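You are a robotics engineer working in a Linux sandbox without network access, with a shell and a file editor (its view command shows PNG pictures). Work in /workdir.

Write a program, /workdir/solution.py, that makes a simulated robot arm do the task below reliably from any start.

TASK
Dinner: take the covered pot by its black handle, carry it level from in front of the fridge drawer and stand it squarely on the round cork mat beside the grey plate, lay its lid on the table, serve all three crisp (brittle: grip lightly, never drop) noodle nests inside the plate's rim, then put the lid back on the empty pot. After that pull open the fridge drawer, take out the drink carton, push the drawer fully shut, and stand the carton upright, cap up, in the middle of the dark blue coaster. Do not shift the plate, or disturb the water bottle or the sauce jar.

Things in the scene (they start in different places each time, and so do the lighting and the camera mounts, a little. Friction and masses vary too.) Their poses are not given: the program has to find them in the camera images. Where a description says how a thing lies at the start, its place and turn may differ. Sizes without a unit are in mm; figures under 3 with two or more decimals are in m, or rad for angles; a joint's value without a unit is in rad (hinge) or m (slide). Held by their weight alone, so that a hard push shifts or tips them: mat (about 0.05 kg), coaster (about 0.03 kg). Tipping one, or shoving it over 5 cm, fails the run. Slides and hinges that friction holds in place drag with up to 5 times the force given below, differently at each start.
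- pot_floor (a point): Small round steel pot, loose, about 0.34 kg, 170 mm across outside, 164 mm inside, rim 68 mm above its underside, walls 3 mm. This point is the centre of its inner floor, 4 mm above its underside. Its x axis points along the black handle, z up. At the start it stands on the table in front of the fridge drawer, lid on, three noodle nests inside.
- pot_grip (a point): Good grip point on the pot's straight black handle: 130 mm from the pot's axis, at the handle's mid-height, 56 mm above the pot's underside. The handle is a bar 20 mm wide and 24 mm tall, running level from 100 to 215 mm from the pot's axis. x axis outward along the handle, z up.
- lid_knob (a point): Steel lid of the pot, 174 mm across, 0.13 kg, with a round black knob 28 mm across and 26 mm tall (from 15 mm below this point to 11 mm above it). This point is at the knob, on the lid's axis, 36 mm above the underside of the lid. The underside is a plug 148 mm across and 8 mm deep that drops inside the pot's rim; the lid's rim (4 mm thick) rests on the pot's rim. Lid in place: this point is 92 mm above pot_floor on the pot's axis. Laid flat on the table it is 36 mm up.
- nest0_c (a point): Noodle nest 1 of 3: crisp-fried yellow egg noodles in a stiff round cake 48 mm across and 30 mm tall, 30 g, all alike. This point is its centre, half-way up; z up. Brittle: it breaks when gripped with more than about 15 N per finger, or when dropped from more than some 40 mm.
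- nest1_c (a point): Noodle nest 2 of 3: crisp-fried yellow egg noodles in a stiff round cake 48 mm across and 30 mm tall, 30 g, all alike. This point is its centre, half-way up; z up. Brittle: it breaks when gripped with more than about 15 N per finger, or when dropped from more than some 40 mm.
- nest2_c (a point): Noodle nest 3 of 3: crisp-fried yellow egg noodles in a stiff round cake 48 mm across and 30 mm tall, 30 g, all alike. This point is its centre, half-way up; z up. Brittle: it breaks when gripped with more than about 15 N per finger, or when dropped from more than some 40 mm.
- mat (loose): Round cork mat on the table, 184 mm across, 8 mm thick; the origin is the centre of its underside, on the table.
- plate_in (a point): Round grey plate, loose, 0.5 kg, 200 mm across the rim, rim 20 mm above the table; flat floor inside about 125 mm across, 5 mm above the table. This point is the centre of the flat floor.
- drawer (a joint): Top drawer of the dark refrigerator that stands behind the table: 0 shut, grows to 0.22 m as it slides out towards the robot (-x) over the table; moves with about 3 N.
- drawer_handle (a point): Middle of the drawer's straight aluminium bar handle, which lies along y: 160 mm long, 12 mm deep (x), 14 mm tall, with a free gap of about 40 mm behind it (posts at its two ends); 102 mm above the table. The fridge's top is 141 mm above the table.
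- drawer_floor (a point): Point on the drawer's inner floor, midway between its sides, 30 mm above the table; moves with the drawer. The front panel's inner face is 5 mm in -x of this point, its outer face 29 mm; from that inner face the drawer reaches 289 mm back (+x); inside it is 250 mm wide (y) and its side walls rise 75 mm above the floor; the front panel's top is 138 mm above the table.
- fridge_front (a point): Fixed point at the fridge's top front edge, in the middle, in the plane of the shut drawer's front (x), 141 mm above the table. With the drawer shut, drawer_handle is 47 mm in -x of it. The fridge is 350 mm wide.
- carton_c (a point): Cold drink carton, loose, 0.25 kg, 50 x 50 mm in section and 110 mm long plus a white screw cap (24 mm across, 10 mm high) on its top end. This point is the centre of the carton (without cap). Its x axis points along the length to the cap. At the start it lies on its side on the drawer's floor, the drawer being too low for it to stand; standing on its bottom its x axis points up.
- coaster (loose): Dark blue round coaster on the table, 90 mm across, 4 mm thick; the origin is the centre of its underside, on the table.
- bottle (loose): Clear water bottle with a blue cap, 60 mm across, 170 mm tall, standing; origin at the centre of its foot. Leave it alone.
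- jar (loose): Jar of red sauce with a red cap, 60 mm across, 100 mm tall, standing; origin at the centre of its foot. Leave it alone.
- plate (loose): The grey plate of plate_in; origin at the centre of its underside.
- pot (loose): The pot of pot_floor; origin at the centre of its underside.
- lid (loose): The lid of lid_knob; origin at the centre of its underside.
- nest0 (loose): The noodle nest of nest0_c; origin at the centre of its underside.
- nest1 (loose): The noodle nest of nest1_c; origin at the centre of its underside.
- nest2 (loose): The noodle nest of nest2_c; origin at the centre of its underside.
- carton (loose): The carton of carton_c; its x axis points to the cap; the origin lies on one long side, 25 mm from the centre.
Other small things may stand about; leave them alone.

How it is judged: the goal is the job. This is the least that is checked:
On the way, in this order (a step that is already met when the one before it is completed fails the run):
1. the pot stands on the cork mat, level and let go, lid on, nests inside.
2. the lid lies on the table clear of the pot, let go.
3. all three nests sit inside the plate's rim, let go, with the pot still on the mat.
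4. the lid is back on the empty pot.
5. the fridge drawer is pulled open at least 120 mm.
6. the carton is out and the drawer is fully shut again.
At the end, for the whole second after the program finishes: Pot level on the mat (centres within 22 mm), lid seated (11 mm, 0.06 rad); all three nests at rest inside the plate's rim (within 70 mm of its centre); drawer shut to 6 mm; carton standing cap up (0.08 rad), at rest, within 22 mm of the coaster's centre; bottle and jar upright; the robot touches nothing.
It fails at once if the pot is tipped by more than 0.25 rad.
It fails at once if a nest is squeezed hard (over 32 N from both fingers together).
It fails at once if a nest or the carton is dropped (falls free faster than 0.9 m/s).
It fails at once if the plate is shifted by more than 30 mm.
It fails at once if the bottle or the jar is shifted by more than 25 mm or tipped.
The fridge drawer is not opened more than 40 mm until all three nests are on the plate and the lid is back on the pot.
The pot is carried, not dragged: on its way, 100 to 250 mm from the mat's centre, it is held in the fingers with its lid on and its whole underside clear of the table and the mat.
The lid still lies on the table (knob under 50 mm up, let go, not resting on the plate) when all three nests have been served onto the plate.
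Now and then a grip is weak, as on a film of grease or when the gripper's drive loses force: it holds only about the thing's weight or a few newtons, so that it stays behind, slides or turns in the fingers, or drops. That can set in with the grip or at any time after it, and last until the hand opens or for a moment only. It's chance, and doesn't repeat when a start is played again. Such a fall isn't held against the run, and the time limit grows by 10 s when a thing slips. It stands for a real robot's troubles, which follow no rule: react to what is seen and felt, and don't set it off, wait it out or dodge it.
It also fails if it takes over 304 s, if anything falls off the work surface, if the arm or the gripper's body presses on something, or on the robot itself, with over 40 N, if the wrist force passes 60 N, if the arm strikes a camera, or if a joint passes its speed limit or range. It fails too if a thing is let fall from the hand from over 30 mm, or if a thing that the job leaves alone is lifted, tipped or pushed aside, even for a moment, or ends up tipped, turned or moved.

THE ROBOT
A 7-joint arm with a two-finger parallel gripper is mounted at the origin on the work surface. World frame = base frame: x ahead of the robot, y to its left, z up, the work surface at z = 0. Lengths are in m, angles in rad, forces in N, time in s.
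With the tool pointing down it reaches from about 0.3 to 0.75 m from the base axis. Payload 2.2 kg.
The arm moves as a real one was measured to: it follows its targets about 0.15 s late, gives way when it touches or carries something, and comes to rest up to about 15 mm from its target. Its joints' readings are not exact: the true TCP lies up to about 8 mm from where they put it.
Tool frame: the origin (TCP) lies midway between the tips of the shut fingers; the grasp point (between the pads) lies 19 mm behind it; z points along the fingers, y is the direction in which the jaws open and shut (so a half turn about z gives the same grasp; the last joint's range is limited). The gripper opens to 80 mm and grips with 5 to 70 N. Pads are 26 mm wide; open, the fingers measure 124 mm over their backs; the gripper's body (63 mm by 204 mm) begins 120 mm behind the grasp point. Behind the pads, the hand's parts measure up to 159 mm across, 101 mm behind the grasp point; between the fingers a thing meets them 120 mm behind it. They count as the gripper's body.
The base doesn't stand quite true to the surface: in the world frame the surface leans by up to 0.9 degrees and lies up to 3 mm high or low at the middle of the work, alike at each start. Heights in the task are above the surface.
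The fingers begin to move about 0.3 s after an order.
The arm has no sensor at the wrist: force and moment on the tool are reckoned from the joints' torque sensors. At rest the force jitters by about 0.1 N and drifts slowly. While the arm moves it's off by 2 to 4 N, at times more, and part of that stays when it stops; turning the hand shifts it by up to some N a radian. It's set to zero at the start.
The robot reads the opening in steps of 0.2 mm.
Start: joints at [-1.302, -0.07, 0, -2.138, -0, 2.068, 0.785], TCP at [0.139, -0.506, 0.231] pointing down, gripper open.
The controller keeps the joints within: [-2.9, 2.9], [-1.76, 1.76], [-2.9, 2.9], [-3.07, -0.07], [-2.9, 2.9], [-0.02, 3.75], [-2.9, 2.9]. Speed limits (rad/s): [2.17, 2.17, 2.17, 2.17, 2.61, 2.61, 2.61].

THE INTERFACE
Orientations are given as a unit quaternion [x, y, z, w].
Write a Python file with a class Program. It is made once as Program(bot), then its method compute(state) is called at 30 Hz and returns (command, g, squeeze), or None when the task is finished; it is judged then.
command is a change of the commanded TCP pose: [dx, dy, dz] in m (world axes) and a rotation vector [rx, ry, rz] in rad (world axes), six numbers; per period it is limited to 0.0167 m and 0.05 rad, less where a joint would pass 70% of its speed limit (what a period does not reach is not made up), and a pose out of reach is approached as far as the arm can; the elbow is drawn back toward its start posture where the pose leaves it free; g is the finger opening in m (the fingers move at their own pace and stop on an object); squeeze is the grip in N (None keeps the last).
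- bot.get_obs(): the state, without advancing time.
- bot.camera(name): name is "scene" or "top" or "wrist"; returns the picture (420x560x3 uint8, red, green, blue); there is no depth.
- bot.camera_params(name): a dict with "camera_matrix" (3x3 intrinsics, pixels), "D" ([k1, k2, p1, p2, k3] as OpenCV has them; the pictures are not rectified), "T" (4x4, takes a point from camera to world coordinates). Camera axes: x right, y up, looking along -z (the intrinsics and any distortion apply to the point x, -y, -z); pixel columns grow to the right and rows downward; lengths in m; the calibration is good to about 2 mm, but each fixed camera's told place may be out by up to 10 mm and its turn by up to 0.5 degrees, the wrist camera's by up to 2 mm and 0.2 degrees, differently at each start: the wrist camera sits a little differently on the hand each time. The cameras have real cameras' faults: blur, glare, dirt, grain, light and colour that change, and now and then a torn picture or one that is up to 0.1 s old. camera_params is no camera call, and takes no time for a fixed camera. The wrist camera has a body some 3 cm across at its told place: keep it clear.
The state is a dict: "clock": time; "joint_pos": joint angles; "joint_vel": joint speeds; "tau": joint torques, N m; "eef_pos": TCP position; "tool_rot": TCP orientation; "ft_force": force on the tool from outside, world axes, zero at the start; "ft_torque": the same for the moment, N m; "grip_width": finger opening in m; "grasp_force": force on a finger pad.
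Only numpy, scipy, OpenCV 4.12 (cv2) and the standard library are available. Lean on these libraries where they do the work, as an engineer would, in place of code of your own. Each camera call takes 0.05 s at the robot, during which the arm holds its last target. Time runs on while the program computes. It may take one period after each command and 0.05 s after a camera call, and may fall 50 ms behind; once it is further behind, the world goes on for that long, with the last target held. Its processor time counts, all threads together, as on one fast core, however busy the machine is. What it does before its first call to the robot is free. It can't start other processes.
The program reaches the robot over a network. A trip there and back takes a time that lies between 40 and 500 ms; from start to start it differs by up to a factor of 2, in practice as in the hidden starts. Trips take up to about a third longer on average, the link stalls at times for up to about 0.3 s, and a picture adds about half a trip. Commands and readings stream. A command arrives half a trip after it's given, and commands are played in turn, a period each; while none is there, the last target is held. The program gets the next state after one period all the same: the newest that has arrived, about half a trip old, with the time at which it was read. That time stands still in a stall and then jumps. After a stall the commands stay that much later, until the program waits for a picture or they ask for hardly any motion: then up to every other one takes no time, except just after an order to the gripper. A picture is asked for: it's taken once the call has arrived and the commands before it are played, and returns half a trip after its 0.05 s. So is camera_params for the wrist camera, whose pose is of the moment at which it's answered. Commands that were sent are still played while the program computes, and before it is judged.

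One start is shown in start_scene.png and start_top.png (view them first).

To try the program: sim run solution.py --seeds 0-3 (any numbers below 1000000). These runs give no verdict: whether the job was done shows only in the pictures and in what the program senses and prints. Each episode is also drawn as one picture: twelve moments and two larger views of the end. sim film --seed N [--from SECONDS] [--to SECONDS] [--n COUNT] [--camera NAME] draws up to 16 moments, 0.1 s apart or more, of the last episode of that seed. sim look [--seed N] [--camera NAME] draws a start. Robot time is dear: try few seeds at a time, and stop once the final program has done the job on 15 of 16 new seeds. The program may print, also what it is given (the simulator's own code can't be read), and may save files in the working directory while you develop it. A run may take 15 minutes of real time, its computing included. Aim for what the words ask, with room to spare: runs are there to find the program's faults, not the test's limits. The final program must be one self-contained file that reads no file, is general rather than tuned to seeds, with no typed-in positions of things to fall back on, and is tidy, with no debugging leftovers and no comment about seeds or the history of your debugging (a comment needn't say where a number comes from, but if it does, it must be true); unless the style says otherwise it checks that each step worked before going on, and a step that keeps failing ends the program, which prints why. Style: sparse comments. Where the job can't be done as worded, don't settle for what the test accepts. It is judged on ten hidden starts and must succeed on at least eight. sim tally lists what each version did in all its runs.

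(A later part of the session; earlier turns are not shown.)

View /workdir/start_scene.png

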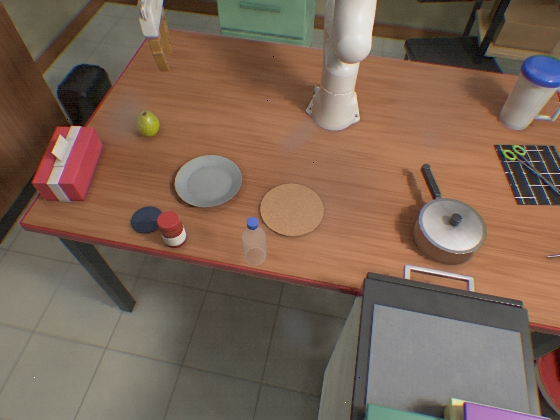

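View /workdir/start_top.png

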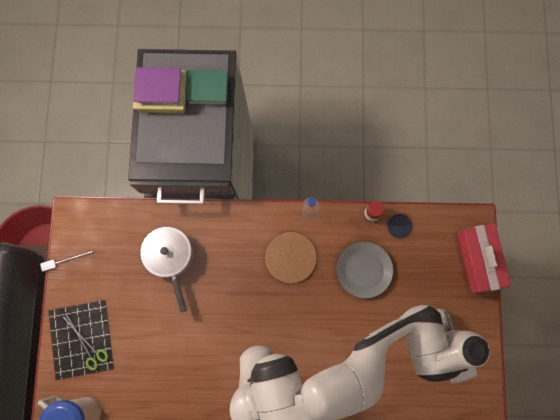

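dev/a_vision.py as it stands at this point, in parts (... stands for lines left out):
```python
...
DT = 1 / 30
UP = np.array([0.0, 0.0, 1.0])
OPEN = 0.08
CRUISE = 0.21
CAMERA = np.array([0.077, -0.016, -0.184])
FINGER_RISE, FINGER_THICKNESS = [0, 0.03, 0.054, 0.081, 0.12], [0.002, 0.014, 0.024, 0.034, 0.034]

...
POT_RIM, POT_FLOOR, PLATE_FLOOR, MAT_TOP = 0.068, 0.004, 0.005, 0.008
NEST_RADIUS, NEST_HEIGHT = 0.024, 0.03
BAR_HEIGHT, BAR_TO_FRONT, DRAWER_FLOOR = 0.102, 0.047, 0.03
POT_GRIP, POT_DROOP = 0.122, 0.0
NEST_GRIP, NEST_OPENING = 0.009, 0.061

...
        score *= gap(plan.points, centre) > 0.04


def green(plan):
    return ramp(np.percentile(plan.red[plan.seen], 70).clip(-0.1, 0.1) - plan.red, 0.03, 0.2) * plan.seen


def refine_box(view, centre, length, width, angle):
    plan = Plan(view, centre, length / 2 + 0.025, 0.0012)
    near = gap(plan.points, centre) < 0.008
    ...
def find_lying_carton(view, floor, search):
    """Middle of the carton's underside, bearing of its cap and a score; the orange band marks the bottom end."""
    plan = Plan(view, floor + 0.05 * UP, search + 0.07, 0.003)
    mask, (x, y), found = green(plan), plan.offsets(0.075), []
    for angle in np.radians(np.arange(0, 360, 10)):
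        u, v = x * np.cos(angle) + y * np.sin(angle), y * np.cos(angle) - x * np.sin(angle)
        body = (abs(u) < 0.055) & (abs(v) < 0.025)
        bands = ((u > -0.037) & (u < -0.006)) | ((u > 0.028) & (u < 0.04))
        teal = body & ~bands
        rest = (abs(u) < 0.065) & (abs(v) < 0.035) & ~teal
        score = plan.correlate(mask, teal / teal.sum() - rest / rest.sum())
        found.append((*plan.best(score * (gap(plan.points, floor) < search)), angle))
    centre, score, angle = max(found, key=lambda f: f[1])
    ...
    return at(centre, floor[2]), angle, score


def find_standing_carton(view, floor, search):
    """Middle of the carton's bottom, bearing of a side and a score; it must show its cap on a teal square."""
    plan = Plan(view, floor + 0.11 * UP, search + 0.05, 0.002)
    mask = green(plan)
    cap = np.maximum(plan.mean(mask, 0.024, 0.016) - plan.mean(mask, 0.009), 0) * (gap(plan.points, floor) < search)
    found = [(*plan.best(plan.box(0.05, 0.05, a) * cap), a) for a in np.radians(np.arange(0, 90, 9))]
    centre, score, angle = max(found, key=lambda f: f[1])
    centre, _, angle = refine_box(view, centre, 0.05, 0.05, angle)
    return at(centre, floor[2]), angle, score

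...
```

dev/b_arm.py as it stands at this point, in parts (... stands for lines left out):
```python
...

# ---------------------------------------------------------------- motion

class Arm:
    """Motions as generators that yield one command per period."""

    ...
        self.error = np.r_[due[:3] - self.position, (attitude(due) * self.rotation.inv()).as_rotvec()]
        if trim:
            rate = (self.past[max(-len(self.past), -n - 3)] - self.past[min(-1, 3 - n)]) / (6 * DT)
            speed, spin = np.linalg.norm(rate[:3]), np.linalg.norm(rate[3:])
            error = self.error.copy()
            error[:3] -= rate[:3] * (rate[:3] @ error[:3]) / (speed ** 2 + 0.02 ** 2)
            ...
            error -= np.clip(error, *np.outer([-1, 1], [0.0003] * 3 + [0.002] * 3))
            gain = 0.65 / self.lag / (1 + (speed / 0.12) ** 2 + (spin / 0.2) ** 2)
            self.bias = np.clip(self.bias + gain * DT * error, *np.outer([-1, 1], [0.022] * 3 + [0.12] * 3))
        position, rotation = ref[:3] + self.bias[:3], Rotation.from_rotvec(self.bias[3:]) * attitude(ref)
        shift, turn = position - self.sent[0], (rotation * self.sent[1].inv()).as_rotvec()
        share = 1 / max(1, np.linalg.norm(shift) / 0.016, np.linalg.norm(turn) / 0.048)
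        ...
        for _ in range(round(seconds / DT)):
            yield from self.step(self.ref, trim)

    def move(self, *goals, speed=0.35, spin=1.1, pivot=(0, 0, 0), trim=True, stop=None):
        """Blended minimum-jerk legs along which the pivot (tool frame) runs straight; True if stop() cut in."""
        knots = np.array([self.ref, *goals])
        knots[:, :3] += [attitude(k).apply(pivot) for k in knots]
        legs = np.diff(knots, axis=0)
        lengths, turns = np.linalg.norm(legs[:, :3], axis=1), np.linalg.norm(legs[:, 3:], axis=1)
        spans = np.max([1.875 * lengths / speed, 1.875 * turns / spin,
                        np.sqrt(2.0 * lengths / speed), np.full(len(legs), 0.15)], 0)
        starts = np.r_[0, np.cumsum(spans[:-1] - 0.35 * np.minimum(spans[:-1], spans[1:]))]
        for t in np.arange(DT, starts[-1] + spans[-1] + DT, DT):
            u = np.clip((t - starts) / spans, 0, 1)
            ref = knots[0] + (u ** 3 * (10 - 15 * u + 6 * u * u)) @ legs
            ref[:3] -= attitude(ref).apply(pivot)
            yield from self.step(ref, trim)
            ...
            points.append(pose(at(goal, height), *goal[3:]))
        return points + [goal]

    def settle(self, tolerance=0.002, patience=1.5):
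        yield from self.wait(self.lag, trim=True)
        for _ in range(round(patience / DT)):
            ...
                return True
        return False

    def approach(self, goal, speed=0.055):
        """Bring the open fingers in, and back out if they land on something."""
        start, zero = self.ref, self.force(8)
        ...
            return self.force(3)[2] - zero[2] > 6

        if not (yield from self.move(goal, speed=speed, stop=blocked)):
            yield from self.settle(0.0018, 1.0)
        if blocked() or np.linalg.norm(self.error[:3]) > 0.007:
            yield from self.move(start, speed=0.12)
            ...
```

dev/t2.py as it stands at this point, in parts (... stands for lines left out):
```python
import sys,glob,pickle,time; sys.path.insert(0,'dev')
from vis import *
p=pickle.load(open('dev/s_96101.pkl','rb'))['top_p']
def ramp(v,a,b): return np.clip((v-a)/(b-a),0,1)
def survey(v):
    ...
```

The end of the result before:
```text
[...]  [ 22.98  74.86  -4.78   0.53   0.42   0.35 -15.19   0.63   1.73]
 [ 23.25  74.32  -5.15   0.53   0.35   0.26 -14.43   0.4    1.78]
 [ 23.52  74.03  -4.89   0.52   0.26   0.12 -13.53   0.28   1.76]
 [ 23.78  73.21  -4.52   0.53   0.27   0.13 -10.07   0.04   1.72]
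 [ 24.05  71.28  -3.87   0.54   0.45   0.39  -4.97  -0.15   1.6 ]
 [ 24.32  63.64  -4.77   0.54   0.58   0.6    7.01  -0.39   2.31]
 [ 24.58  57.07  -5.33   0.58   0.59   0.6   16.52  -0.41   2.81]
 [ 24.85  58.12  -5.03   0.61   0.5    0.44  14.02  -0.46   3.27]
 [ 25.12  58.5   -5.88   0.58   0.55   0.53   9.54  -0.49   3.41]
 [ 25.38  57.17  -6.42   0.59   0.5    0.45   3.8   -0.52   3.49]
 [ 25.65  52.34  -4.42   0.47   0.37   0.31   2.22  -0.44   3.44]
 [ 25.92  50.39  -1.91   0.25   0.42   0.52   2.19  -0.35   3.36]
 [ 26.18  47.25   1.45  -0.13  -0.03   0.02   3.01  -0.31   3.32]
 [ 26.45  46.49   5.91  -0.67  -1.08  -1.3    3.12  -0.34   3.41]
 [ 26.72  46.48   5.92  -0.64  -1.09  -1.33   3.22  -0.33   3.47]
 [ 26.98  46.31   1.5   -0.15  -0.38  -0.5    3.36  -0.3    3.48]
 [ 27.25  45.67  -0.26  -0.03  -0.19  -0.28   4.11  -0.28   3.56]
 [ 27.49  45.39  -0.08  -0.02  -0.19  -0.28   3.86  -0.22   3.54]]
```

```bash
cd /workdir; python3 - <<'E'
def sub(s,a,b,n=1):
    assert s.count(a)>=1,a
    return s.replace(a,b)
s=open('dev/a_vision.py').read()
a=s.index('def green'); b=s.index('def refine_box')
s=s[:a]+'''def teal(plan):
    strength = max(-(plan.mean(plan.red, 0.007) * plan.seen).min(), 0.1)
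    return ramp(-plan.red, 0.3 * strength, 0.7 * strength) * plan.seen


'''+s[b:]
s=sub(s,"green(plan)","teal(plan)")
s=sub(s,'''        teal = body & ~bands
        rest = (abs(u) < 0.065) & (abs(v) < 0.035) & ~teal
        score = plan.correlate(mask, teal / teal.sum() - rest / rest.sum())''','''        body &= ~bands
        rest = (abs(u) < 0.065) & (abs(v) < 0.035) & ~body
        score = plan.correlate(mask, body / body.sum() - rest / rest.sum())''')
a=s.index("    cap = np.maximum"); b=s.index("    centre, _, angle = refine_box(view, centre, 0.05")
s=s[:a]+'''    around = np.min([plan.correlate(mask, k / k.sum()) for k in quarters(plan, 0.016, 0.024)], 0)
    centre, score = plan.best((around - plan.mean(mask, 0.009)) * (gap(plan.points, floor) < search))
    near = Plan(view, centre, 0.06, 0.002)
    angle = max(np.radians(np.arange(0, 90, 9)),
                key=lambda a: (near.box(0.05, 0.05, a) * (gap(near.points, centre) < 0.008)).max())
'''+s[b:]
s=sub(s,"    around = np.min([plan.correlate(mask, k / k.sum()) for k in quarters(plan, 0.016, 0.024)], 0)\n",'''    x, y = plan.offsets(0.024)
    band, sector = abs(np.hypot(x, y) - 0.02) < 0.004, np.arctan2(y, x) // (np.pi / 4) % 8
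    around = np.min([plan.correlate(mask, k / k.sum()) for k in (band & (sector == i) for i in range(8))], 0)
''')
s=sub(s,"POT_GRIP, POT_DROOP = 0.122, 0.0","POT_GRIP, POT_DROOP = 0.118, 0.04")
s=sub(s,"CRUISE = 0.21\n","CRUISE = 0.215\nGLANCES = [(0, 0), (0, 0.045), (0.03, -0.045), (0.04, 0.02), (-0.015, -0.025)]\n")
open('dev/a_vision.py','w').write(s)

s=open('dev/b_arm.py').read()
a=s.index("            speed, spin = np.linalg.norm"); b=s.index("        position, rotation = ref[:3]")
s=s[:a]+'''            speed = np.linalg.norm(rate[:3])
            error = self.error.copy()
            error[:3] -= rate[:3] * (rate[:3] @ error[:3]) / (speed ** 2 + 0.02 ** 2)
            error[:3] -= loose * (loose @ error[:3])
            error -= np.clip(error, -DEAD_BAND, DEAD_BAND)
            spin = np.array([0, 0, 0, rate[4], rate[4], rate[3]])
            gain = 0.65 / self.lag / (1 + (speed / 0.18) ** 2 + (spin / 0.15) ** 2)
            self.bias = np.clip(self.bias + gain * DT * error, -MAX_BIAS, MAX_BIAS)
'''+s[b:]
s=sub(s,"class Arm:","DEAD_BAND, MAX_BIAS = np.repeat([0.0003, 0.002], 3), np.repeat([0.028, 0.15], 3)\n\n\nclass Arm:")
s=sub(s,"speed=0.35, spin=1.1,","speed=0.35, spin=1.25,")
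s=sub(s,"Blended minimum-jerk legs","Blended smooth legs")
s=sub(s,'''        spans = np.max([1.875 * lengths / speed, 1.875 * turns / spin,
                        np.sqrt(2.0 * lengths / speed), np.full(len(legs), 0.15)], 0)
        starts = np.r_[0, np.cumsum(spans[:-1] - 0.35 * np.minimum''','''        turns = np.maximum(turns, abs(np.diff(knots[:, 3] - bearing(knots))))
        spans = np.max([1.5 * lengths / speed, 1.5 * turns / spin, np.sqrt(1.6 * lengths / speed),
                        np.sqrt(0.6 * turns / spin), np.full(len(legs), 0.15)], 0)
        starts = np.r_[0, np.cumsum(spans[:-1] - 0.3 * np.minimum''')
s=sub(s,"(u ** 3 * (10 - 15 * u + 6 * u * u))","(u * u * (3 - 2 * u))")
s=sub(s,"def approach(self, goal, speed=0.055)","def approach(self, goal, speed=0.05)")
s=sub(s,"yield from self.settle(0.0018, 1.0)","yield from self.settle(0.002, 0.8)")
s=sub(s,"def settle(self, tolerance=0.002, patience=1.5)","def settle(self, tolerance=0.0025, patience=1.2)")
open('dev/b_arm.py','w').write(s)

s=open('dev/c_task.py').read()
s=sub(s,'''        self.handle = None
        self.nests_in_pot, self.nests_on_plate = None, []
        self.lost = None
''','''        self.handle = self.lid_yaw = None
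        self.nests_in_pot, self.nests_on_plate = [], []
        self.lost = None
        self.glance = 0
        self.unloaded, self.wide = 0.0, OPEN
''')
s=sub(s,"(self.find_things, self.move_pot,","(self.find_things, self.measure_things, self.move_pot,")
s=sub(s,'''        for _ in range(tries):
            try:''','''        for self.glance in range(tries):
            try:''')
s=sub(s,"tries=4","tries=5")
s=sub(s,'''        goal[:2] -= attitude(goal).apply(CAMERA)[:2] - 0.08 * (height - CAMERA[2] - point[2]) * unit(yaw)[:2]
''','''        ahead, aside = GLANCES[self.glance % len(GLANCES)]
        ahead += 0.15 * (height - CAMERA[2] - point[2])
        goal[:2] += attitude(goal).apply((ahead, aside, 0) - CAMERA)[:2]
''')
s=sub(s,'''"""Wrist picture with the point in the part that the open fingers leave free."""''','''"""Wrist picture with the point clear of the open fingers; each retry looks from elsewhere, against glare."""''')
s=sub(s,'''        top = self.arm.picture("top")
        things = self.things = survey(top)
        self.handle, contrast = find_pot_handle(top, at(things["pot"], 0))
        if contrast < 0.05:
            raise Retry("the pot's handle is not in sight")
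        shifts = []
        for name in ("coaster", "plate", "mat"):
            shifts.append(self.locate((yield from self.look(things[name], bearing(things[name]))), name))
        for name in ("bottle", "jar"):
            things[name] += np.mean(shifts, 0)
        for name in ("pot", "bar"):
            things[name] += shifts[-1]
''','''        yield from self.arm.wait(0.1)
        view = self.arm.picture(("top", "scene")[self.glance % 2])
        self.rough = survey(view)
        self.things = dict(self.rough)
        self.handle, contrast = find_pot_handle(view, at(self.things["pot"], 0))
        if contrast < 0.05:
            raise Retry("the pot's handle is not in sight")

    def measure_things(self):
        """Measure the flat things from close by, and correct the other rough places by as much."""
        things, rough = self.things, self.rough
        for name in ("coaster", "plate", "mat"):
            if things[name] is rough[name]:
                self.locate((yield from self.look(things[name], bearing(things[name]))), name)
        for name, near in (("jar", ("coaster", "plate")), ("bottle", ("plate", "mat")), ("pot", ("mat",)), ("bar", ("mat",))):
            things[name] = rough[name] + np.mean([at(things[n] - rough[n], 0) for n in near], 0)
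''')
s=sub(s,"        self.things = {}\n","        self.rough, self.things = {}, {}\n")
s=sub(s,'''"""Measure a round thing that stands on the table; returns how far off its earlier place was."""''','''"""Measure a round thing that stands on the table."""''')
s=sub(s,"        return (centre - guess) * (1, 1, 0)\n","")
s=sub(s,'''            raise Retry(f"the fingers closed to {width * 1000:.0f} mm on the {name}")
''','''            raise Retry(f"the fingers closed to {width * 1000:.0f} mm on the {name}")
        yield from self.check_grip()

    def check_grip(self):
        """Before a thing leaves its place, a grip that has lost force is given up and taken anew."""
        for _ in range(8):
            if self.arm.state["grasp_force"] > 0.5 * self.arm.squeeze:
                return
            yield from self.arm.wait(DT)
        raise Retry("the grip is weak")
''')
s=sub(s,'''        return self.arm.move(self.arm.shifted(height * UP), speed=speed)
''','''        yield from self.arm.move(self.arm.shifted(height * UP), speed=speed)
        if self.arm.watch:
            yield from self.check_grip()
''')
# pot
s=sub(s,'''        low = 0.015 if self.fridge_distance(things["pot"]) < 0.1 else 0.028
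        yield from arm.move(holding(knots[0], raised + low), speed=0.06)
        yield from arm.settle(0.003)
''','''        stick = things["pot"] + np.outer([0.12, 0.16, 0.2], unit(self.handle))
        under_bar = self.fridge_distance(things["pot"]) < 0.1 or self.fridge_distance(stick).min() < 0.025
        clear = (raised + 0.017, 0.0) if under_bar else (0.036, POT_DROOP)
        yield from arm.move(holding(knots[0], *clear), speed=0.06)
        yield from arm.settle(0.004)
        yield from self.check_grip()
''')
s=sub(s,"if self.unloaded - arm.force(12)[2] < max(0.55 * weight, 2.9):","if self.unloaded - arm.force(9)[2] < 3.0:")
s=sub(s,'''holding(knots[1], raised + low), *(holding(k, 0.034, POT_DROOP) for k in knots[2:]),
                            speed=0.17, spin=0.75, pivot=pivot)''','''holding(knots[1], *clear), *(holding(k, 0.04, POT_DROOP) for k in knots[2:]),
                            speed=0.14, spin=0.65, pivot=pivot)''')
s=sub(s,"self.set_down(holding(knots[-1], MAT_TOP, POT_DROOP), weight, 0.012)","self.set_down(holding(knots[-1], MAT_TOP), weight, 0.02)")
# nests
s=sub(s,'''    def sight_plate(self):
        view = yield from self.look(self.things["plate"])
        self.locate(view, "plate", 0.03)
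        nests = find_nests(view, self.ground(self.things["plate"], PLATE_FLOOR), 0.085)
''','''    def sight_plate(self):
        """Count the nests on the plate, looking twice if some are unaccounted for; returns those on its slope."""
        nests = []
        for _ in range(2):
            view = yield from self.look(self.things["plate"])
            self.locate(view, "plate", 0.03)
            nests = max(find_nests(view, self.ground(self.things["plate"], PLATE_FLOOR), 0.085), nests, key=len)
            if len(nests) + len(self.nests_in_pot) >= 3:
                break
            self.glance += 1
''')
s=sub(s,'''        if self.lost is not None:
            self.lost = None
            yield from self.sight_plate()
            if len(self.nests_on_plate) == 3:
                return
        chosen''','''        lost, self.lost = self.lost, None
        if lost is not None and gap(lost, self.things["pot"]) > 0.06:
            yield from self.sight_plate()
            if len(self.nests_on_plate) == 3:
                return
        chosen''')
s=sub(s,"yield from self.arm.settle(0.003, 0.6)\n        yield from self.set_down(goal, margin=0.006","yield from self.arm.settle(0.004, 0.5)\n        yield from self.set_down(goal, margin=0.006")
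# drawer
s=sub(s,'''            zero = arm.force()[0]

            def pulled''','''            zero, width = arm.force()[0], arm.width

            def pulled''')
s=sub(s,'''            yield from arm.relax()
            yield from self.release()
            yield from self.lift(0.035)
            things["pulled"] = yield from self.sight_bar(things["pulled"], yaw)
''','''            yield from arm.relax()
            pulled(0)
            held = abs(arm.width - width) < 0.003
            yield from self.release()
            yield from self.lift(0.035)
            if not held:
                things["pulled"] = yield from self.sight_bar(things["pulled"], yaw, 0.06)
''')
s=sub(s,'''        yield from arm.move(arm.shifted((0.16 - min(arm.ref[2], 0.16)) * UP))
        arm.opening = 0.0
        yield from self.travel(pose(self.ground(bar - (0.045, 0, 0), BAR_HEIGHT - 0.017), 0), 0.16)
        yield from arm.settle(0.003, 0.6)''','''        yaw = np.pi / 2
        arm.opening, arm.squeeze = 0.0, 60
        yield from self.travel(pose(self.ground(bar - (0.05, 0, 0), BAR_HEIGHT - 0.019), yaw), 0.19, speed=0.25)
        yield from arm.settle(0.004, 0.6)''')
s=sub(s,"shut[0] - 0.019 - 0.035","shut[0] - 0.05")
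s=sub(s,"pose(arm.position - (0.025, 0, 0), 0)","pose(arm.position - (0.02, 0, 0), yaw)")
s=sub(s,'self.sight_bar(things["pulled"], np.pi / 2)','self.sight_bar(things["pulled"], yaw)')
s=sub(s,"base + 0.017 * UP - 0.008 * unit(angle)","base + 0.02 * UP - 0.011 * unit(angle)")
s=sub(s,"self.set_down(goal, 2.5, 0.01)","self.set_down(goal, 2.5, 0.014)")
s=sub(s,"above = goal + np.r_[0.03 * UP, 0, 0]","above = goal + np.r_[0.032 * UP, 0, 0]")
s=sub(s,"        yield from arm.settle(0.003)\n        yield from self.set_down(goal, 2.5, 0.014)","        yield from arm.settle(0.005, 0.6)\n        yield from self.set_down(goal, 2.5, 0.014)")
s=sub(s,"standing = score > 0.3","standing = score > 0.4")
s=sub(s,"if score < 0.45:","if score < 0.42:")
open('dev/c_task.py','w').write(s)
E
sh dev/mk.sh; python3 dev/replay.py find_lying_carton | cut -c1-190; python3 dev/replay.py find_standing_carton| cut -c1-190; python3 dev/replay.py find_bar| cut -c1-190
cat > dev/t9.py <<'E'
import sys,pickle,glob; sys.path.insert(0,'.');sys.path.insert(0,'dev')
import solution as S,numpy as np
from replay import V
for f in ['58906','28329']:
    log,pics,ev=pickle.load(open(f'dev/logs/{f}.pkl','rb'))
    for t,e in ev:
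        if e[0]=='find_standing_carton' and e[3][2]>.3: print('lying score on standing',S.find_lying_carton(V(pics[e[1]]),*e[2]))
E
python3 dev/t9.py
```

```bash
cd /workdir; mkdir -p dev/scenes; for s in $(seq 100 169); do f=$(sim look --seed $s --camera top | awk '{print $2}'); mv $f dev/tops/s$s.png; done; for s in $(seq 100 119); do f=$(sim look --seed $s --camera scene | awk '{print $2}'); mv $f dev/scenes/s$s.png; done
cat > dev/t10.py <<'E'
import sys,glob,pickle; sys.path.insert(0,'.')
from solution import *
cam=sys.argv[1]
p=pickle.load(open('dev/s_96101.pkl','rb'))[cam+'_p']
ims=[];O=[]
for f in sorted(glob.glob(f'dev/{cam}s/s*')):
    im=cv2.imread(f); v=View(im[...,::-1],p)
    try:
        o=survey(v); a,c=find_pot_handle(v,at(o['pot'],0)); o['h']=o['pot']+.2*unit(a); O.append(o)
        if c<.15: print(f,'handle',c)
        for k in o:
            u=v.project(o[k]).astype(int); cv2.circle(im,tuple(u),2,(0,255,0),-1); cv2.putText(im,k[:2],tuple(u),0,.4,(0,255,255))
    except Retry as e: print(f,e)
    im=im[180:320,120:440] if cam=='top' else im[130:310,100:540]; cv2.putText(im,f[-7:-4],(2,135),0,.5,(255,255,255)); ims.append(im)
n=6 if cam=='top' else 4
while len(ims)%n: ims.append(ims[0]*0)
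cv2.imwrite(f'pics/{cam}.png',np.vstack([np.hstack(ims[i:i+n]) for i in range(0,len(ims),n)]))
if cam=='top':
  for a,b in [('mat','bottle'),('plate','bottle'),('plate','jar'),('coaster','jar'),('coaster','bottle'),('mat','pot'),('mat','plate'),('mat','jar'),('plate','coaster')]: print(a,b,min(gap(o[a],o[b]) for o in O).round(3))
  print('bar-mat y',min(o['bar'][1]-o['mat'][1] for o in O),'mat r',min(gap(o['mat'],(0,0)) for o in O),'plate r',min(gap(o['plate'],(0,0)) for o in O),'coaster r',min(gap(o['coaster'],(0,0)) for o in O),max(gap(o['coaster'],(0,0)) for o in O))
  pickle.dump(O,open('dev/layouts.pkl','wb'))
E
python3 dev/t10.py top; python3 dev/t10.py scene
```

View /workdir/pics/top.png

View /workdir/pics/scene.png

```text
28329 154.1 (([0.5354, 0.3142, 0.0311]), 0.2530727415391778, 0.7767178416252136) | was (([0.5354, 0.3142, 0.0311]), 0.2530727415391778, 0.5599778890609741) 0.95s
28329 169.6 (([0.295 , 0.3104, 0.0008]), 0.8203047484373349, 0.7829622030258179) | was (([0.295 , 0.3104, 0.0008]), 0.8203047484373349, 0.7653552889823914) 0.86s
28329 184.9 (([0.296 , 0.3108, 0.0008]), 0.8203047484373349, 0.7859665751457214) | was (([0.296 , 0.3114, 0.0008]), 0.8203047484373349, 0.7789382934570312) 0.83s
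34143 150.3 (([0.5327, 0.3159, 0.0347]), 0.07853981633974483, 0.5029698610305786) | was (([0.5321, 0.3153, 0.0347]), 0.07853981633974483, 0.4451099634170532) 0.93s
34143 153.6 (([0.0849, 0.0693, 0.0045]), 0.05235987755982989, 0.0) | was (([0.1887, 0.3537, 0.0045]), 1.4224433403753785, 0.08622203767299652) 0.83s
34143 156.2 (([0.5315, 0.3159, 0.0347]), 0.07853981633974483, 0.507815957069397) | was (([0.5321, 0.3165, 0.0347]), 0.07853981633974483, 0.4465257525444031) 0.84s
34143 159.5 (([0.0837, 0.0669, 0.0045]), 0.026179938779914945, 0.0) | was (([0.1905, 0.3561, 0.0045]), 1.413716694115407, 0.08824263513088226) 0.84s
34143 162.2 (([0.5327, 0.3159, 0.0347]), 0.07853981633974483, 0.508865475654602) | was (([0.5321, 0.3165, 0.0347]), 0.07853981633974483, 0.44569090008735657) 0.77s
34143 165.4 (([0.0837, 0.0669, 0.0045]), 0.0, 0.0) | was (([0.1905, 0.3561, 0.0045]), 1.413716694115407, 0.09396778047084808) 0.86s
34143 168.0 (([0.5315, 0.3159, 0.0347]), 0.07853981633974483, 0.5092926025390625) | was (([0.5321, 0.3165, 0.0347]), 0.07853981633974483, 0.44608718156814575) 0.84s
34143 171.3 (([0.0837, 0.0669, 0.0045]), 0.0, 0.0) | was (([0.1905, 0.3561, 0.0045]), 1.413716694115407, 0.09404570609331131) 0.86s
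58906 145.1 (([0.5311, 0.3039, 0.0333]), 5.986479334340551, 0.7837859988212585) | was (([0.5311, 0.3045, 0.0333]), 5.986479334340551, 0.6148377060890198) 0.82s
58906 159.8 (([0.2871, 0.2779, 0.0029]), 0.7766715171374766, 0.7574464678764343) | was (([0.2871, 0.2779, 0.0029]), 0.7766715171374766, 0.8115864992141724) 0.84s
58906 175.1 (([0.2881, 0.2783, 0.0029]), 0.7766715171374766, 0.7539697885513306) | was (([0.2881, 0.2783, 0.0029]), 0.7766715171374766, 0.7963384985923767) 0.94s
28329 154.1 (([0.6426, 0.3448, 0.0311]), 0.7592182246175333, 5.301582740521726e-13) | was (([0.5146, 0.304 , 0.0311]), 0.3141592653589793, 0.20195932686328888) 0.57s
28329 169.6 (([0.2786, 0.4298, 0.0008]), 0.20943951023931953, 8.420931595261305e-13) | was (([0.2846, 0.2958, 0.0008]), 0.8115781021773633, 0.20967914164066315) 0.56s
28329 184.9 (([0.3118, 0.3296, 0.0008]), 0.8115781021773633, 0.09698441624641418) | was (([0.2822, 0.2972, 0.0008]), 0.7853981633974483, 0.20213836431503296) 0.57s
28329 204.5 (([0.4166, 0.3142, 0.0009]), 0.39269908169872414, 0.9531787037849426) | was (([0.4166, 0.3146, 0.0009]), 0.39269908169872414, 0.49528858065605164) 0.60s
28329 223.3 (([ 0.4694, -0.5013, -0.0026]), 0.7853981633974483, 0.9910073280334473) | was (([ 0.4694, -0.5013, -0.0026]), 0.7853981633974483, 0.5094171166419983) 0.57s
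34143 150.3 (([0.5603, 0.3181, 0.0347]), 0.07853981633974483, 0.08894208073616028) | was (([0.4323, 0.2545, 0.0347]), 0.0, 0.08011490106582642) 0.55s
34143 153.6 (([0.0473, 0.0413, 0.0045]), 0.0, 0.0) | was (([0.1997, 0.3165, 0.0045]), 0.0, 0.016159912571310997) 0.51s
34143 156.2 (([0.5603, 0.3121, 0.0347]), 0.07853981633974483, 0.05189640820026398) | was (([0.4335, 0.2545, 0.0347]), -0.05235987755982989, 0.08916008472442627) 0.49s
34143 159.5 (([0.0941, 0.0845, 0.0045]), 0.20943951023931956, 0.0) | was (([0.1785, 0.3577, 0.0045]), 0.15707963267948966, 0.0201362743973732) 0.52s
34143 162.2 (([0.5603, 0.3121, 0.0347]), 0.07853981633974483, 0.05617356300354004) | was (([0.4335, 0.2545, 0.0347]), -0.05235987755982989, 0.0883902758359909) 0.54s
34143 165.4 (([0.0941, 0.0881, 0.0045]), 1.3089969389957472, 0.0) | was (([0.1785, 0.3581, 0.0045]), 0.1308996938995747, 0.01830592006444931) 0.52s
34143 168.0 (([0.5603, 0.3121, 0.0347]), 0.07853981633974483, 0.060088030993938446) | was (([0.4335, 0.2545, 0.0347]), -0.05235987755982989, 0.08961400389671326) 0.48s
34143 171.3 (([0.0941, 0.0845, 0.0045]), 0.23561944901923448, 0.0) | was (([0.1857, 0.3405, 0.0045]), 0.41887902047863906, 0.01608746498823166) 0.54s
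58906 145.1 (([0.6383, 0.3671, 0.0333]), 0.916297857297023, 4.320042858597245e-13) | was (([0.5119, 0.3147, 0.0333]), 1.2304571226560024, 0.16471688449382782) 0.54s
58906 159.8 (([0.3057, 0.2949, 0.0029]), 0.7853981633974483, 0.09826099872589111) | was (([0.2725, 0.2625, 0.0029]), 0.7068583470577035, 0.22508464753627777) 0.51s
58906 175.1 (([0.3047, 0.2963, 0.0029]), 0.7853981633974483, 0.05707481503486633) | was (([0.2719, 0.2639, 0.0029]), 0.7330382858376184, 0.22339221835136414) 0.49s
58906 195.3 (([0.4085, 0.2821, 0.003 ]), 0.3665191429188092, 0.9660957455635071) | was (([0.4081, 0.2821, 0.003 ]), 0.3665191429188092, 0.49662360548973083) 0.49s
58906 214.2 (([ 0.5385, -0.392 , -0.0009]), 0.9686577348568529, 0.9840301275253296) | was (([ 0.5385, -0.392 , -0.0009]), 0.9686577348568529, 0.5437235832214355) 0.52s
28329 0.0 (([0.591, 0.297, 0.102]), 0.3284388780593872) | was (([0.6082, 0.294 , 0.102 ]), 0.3284388780593872) 0.02s
28329 138.5 (([0.6022, 0.313 , 0.108 ]), 0.2487342357635498) | was (([0.6022, 0.313 , 0.108 ]), 0.2487342357635498) 0.04s
28329 150.3 (([0.3994, 0.312 , 0.1079]), 0.31623220443725586) | was (([0.3994, 0.312 , 0.1079]), 0.31623220443725586) 0.03s
28329 181.6 (([0.6013, 0.3138, 0.1081]), 0.3005686402320862) | was (([0.6013, 0.3138, 0.1081]), 0.3005686402320862) 0.03s
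34143 0.0 (([0.6  , 0.306, 0.102]), 0.32989761233329773) | was (([0.6033, 0.3013, 0.102 ]), 0.32989761233329773) 0.01s
34143 135.2 (([0.5973, 0.2813, 0.1116]), 0.10221712291240692) | was (([0.5973, 0.2813, 0.1116]), 0.10221712291240692) 0.03s
34143 146.7 (([0.3991, 0.3053, 0.1115]), 0.20674994587898254) | was (([0.3991, 0.3053, 0.1115]), 0.20674994587898254) 0.04s
58906 0.0 (([0.6  , 0.291, 0.102]), 0.3257693648338318) | was (([0.5959, 0.2837, 0.102 ]), 0.3257693648338318) 0.01s
58906 130.7 (([0.5949, 0.2817, 0.1102]), 0.18642303347587585) | was (([0.5949, 0.2817, 0.1102]), 0.18642303347587585) 0.04s
58906 141.4 (([0.3987, 0.3047, 0.11  ]), 0.27093279361724854) | was (([0.3987, 0.3047, 0.11  ]), 0.27093279361724854) 0.03s
58906 171.8 (([0.5942, 0.2875, 0.1104]), 0.23419520258903503) | was (([0.5942, 0.2875, 0.1104]), 0.23419520258903503) 0.04s
lying score on standing (array([0.4053, 0.3037, 0.003 ]), 5.035274892003641, 0.40883198380470276)
lying score on standing (array([ 0.5455, -0.3662, -0.0009]), 4.118977034706617, 0.4247845411300659)
lying score on standing (array([0.4132, 0.3368, 0.0009]), 5.061454830783556, 0.40383532643318176)
lying score on standing (array([ 0.4902, -0.4871, -0.0026]), 3.839724354387525, 0.39477673172950745)
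```

```text
dev/tops/s151.png handle 0.14614000916481018
dev/tops/s153.png handle 0.13187719881534576
mat bottle 0.061
plate bottle 0.157
plate jar 0.13
coaster jar 0.1
coaster bottle 0.172
mat pot 0.208
mat plate 0.188
mat jar 0.047
plate coaster 0.141
bar-mat y 0.2680000000000004 mat r 0.39385911186615974 plate r 0.3920459156782531 coaster r 0.49334065309885 0.7358675152498582
dev/scenes/s100.png handle 0.010335377417504787
dev/scenes/s111.png the bar is not in sight
```

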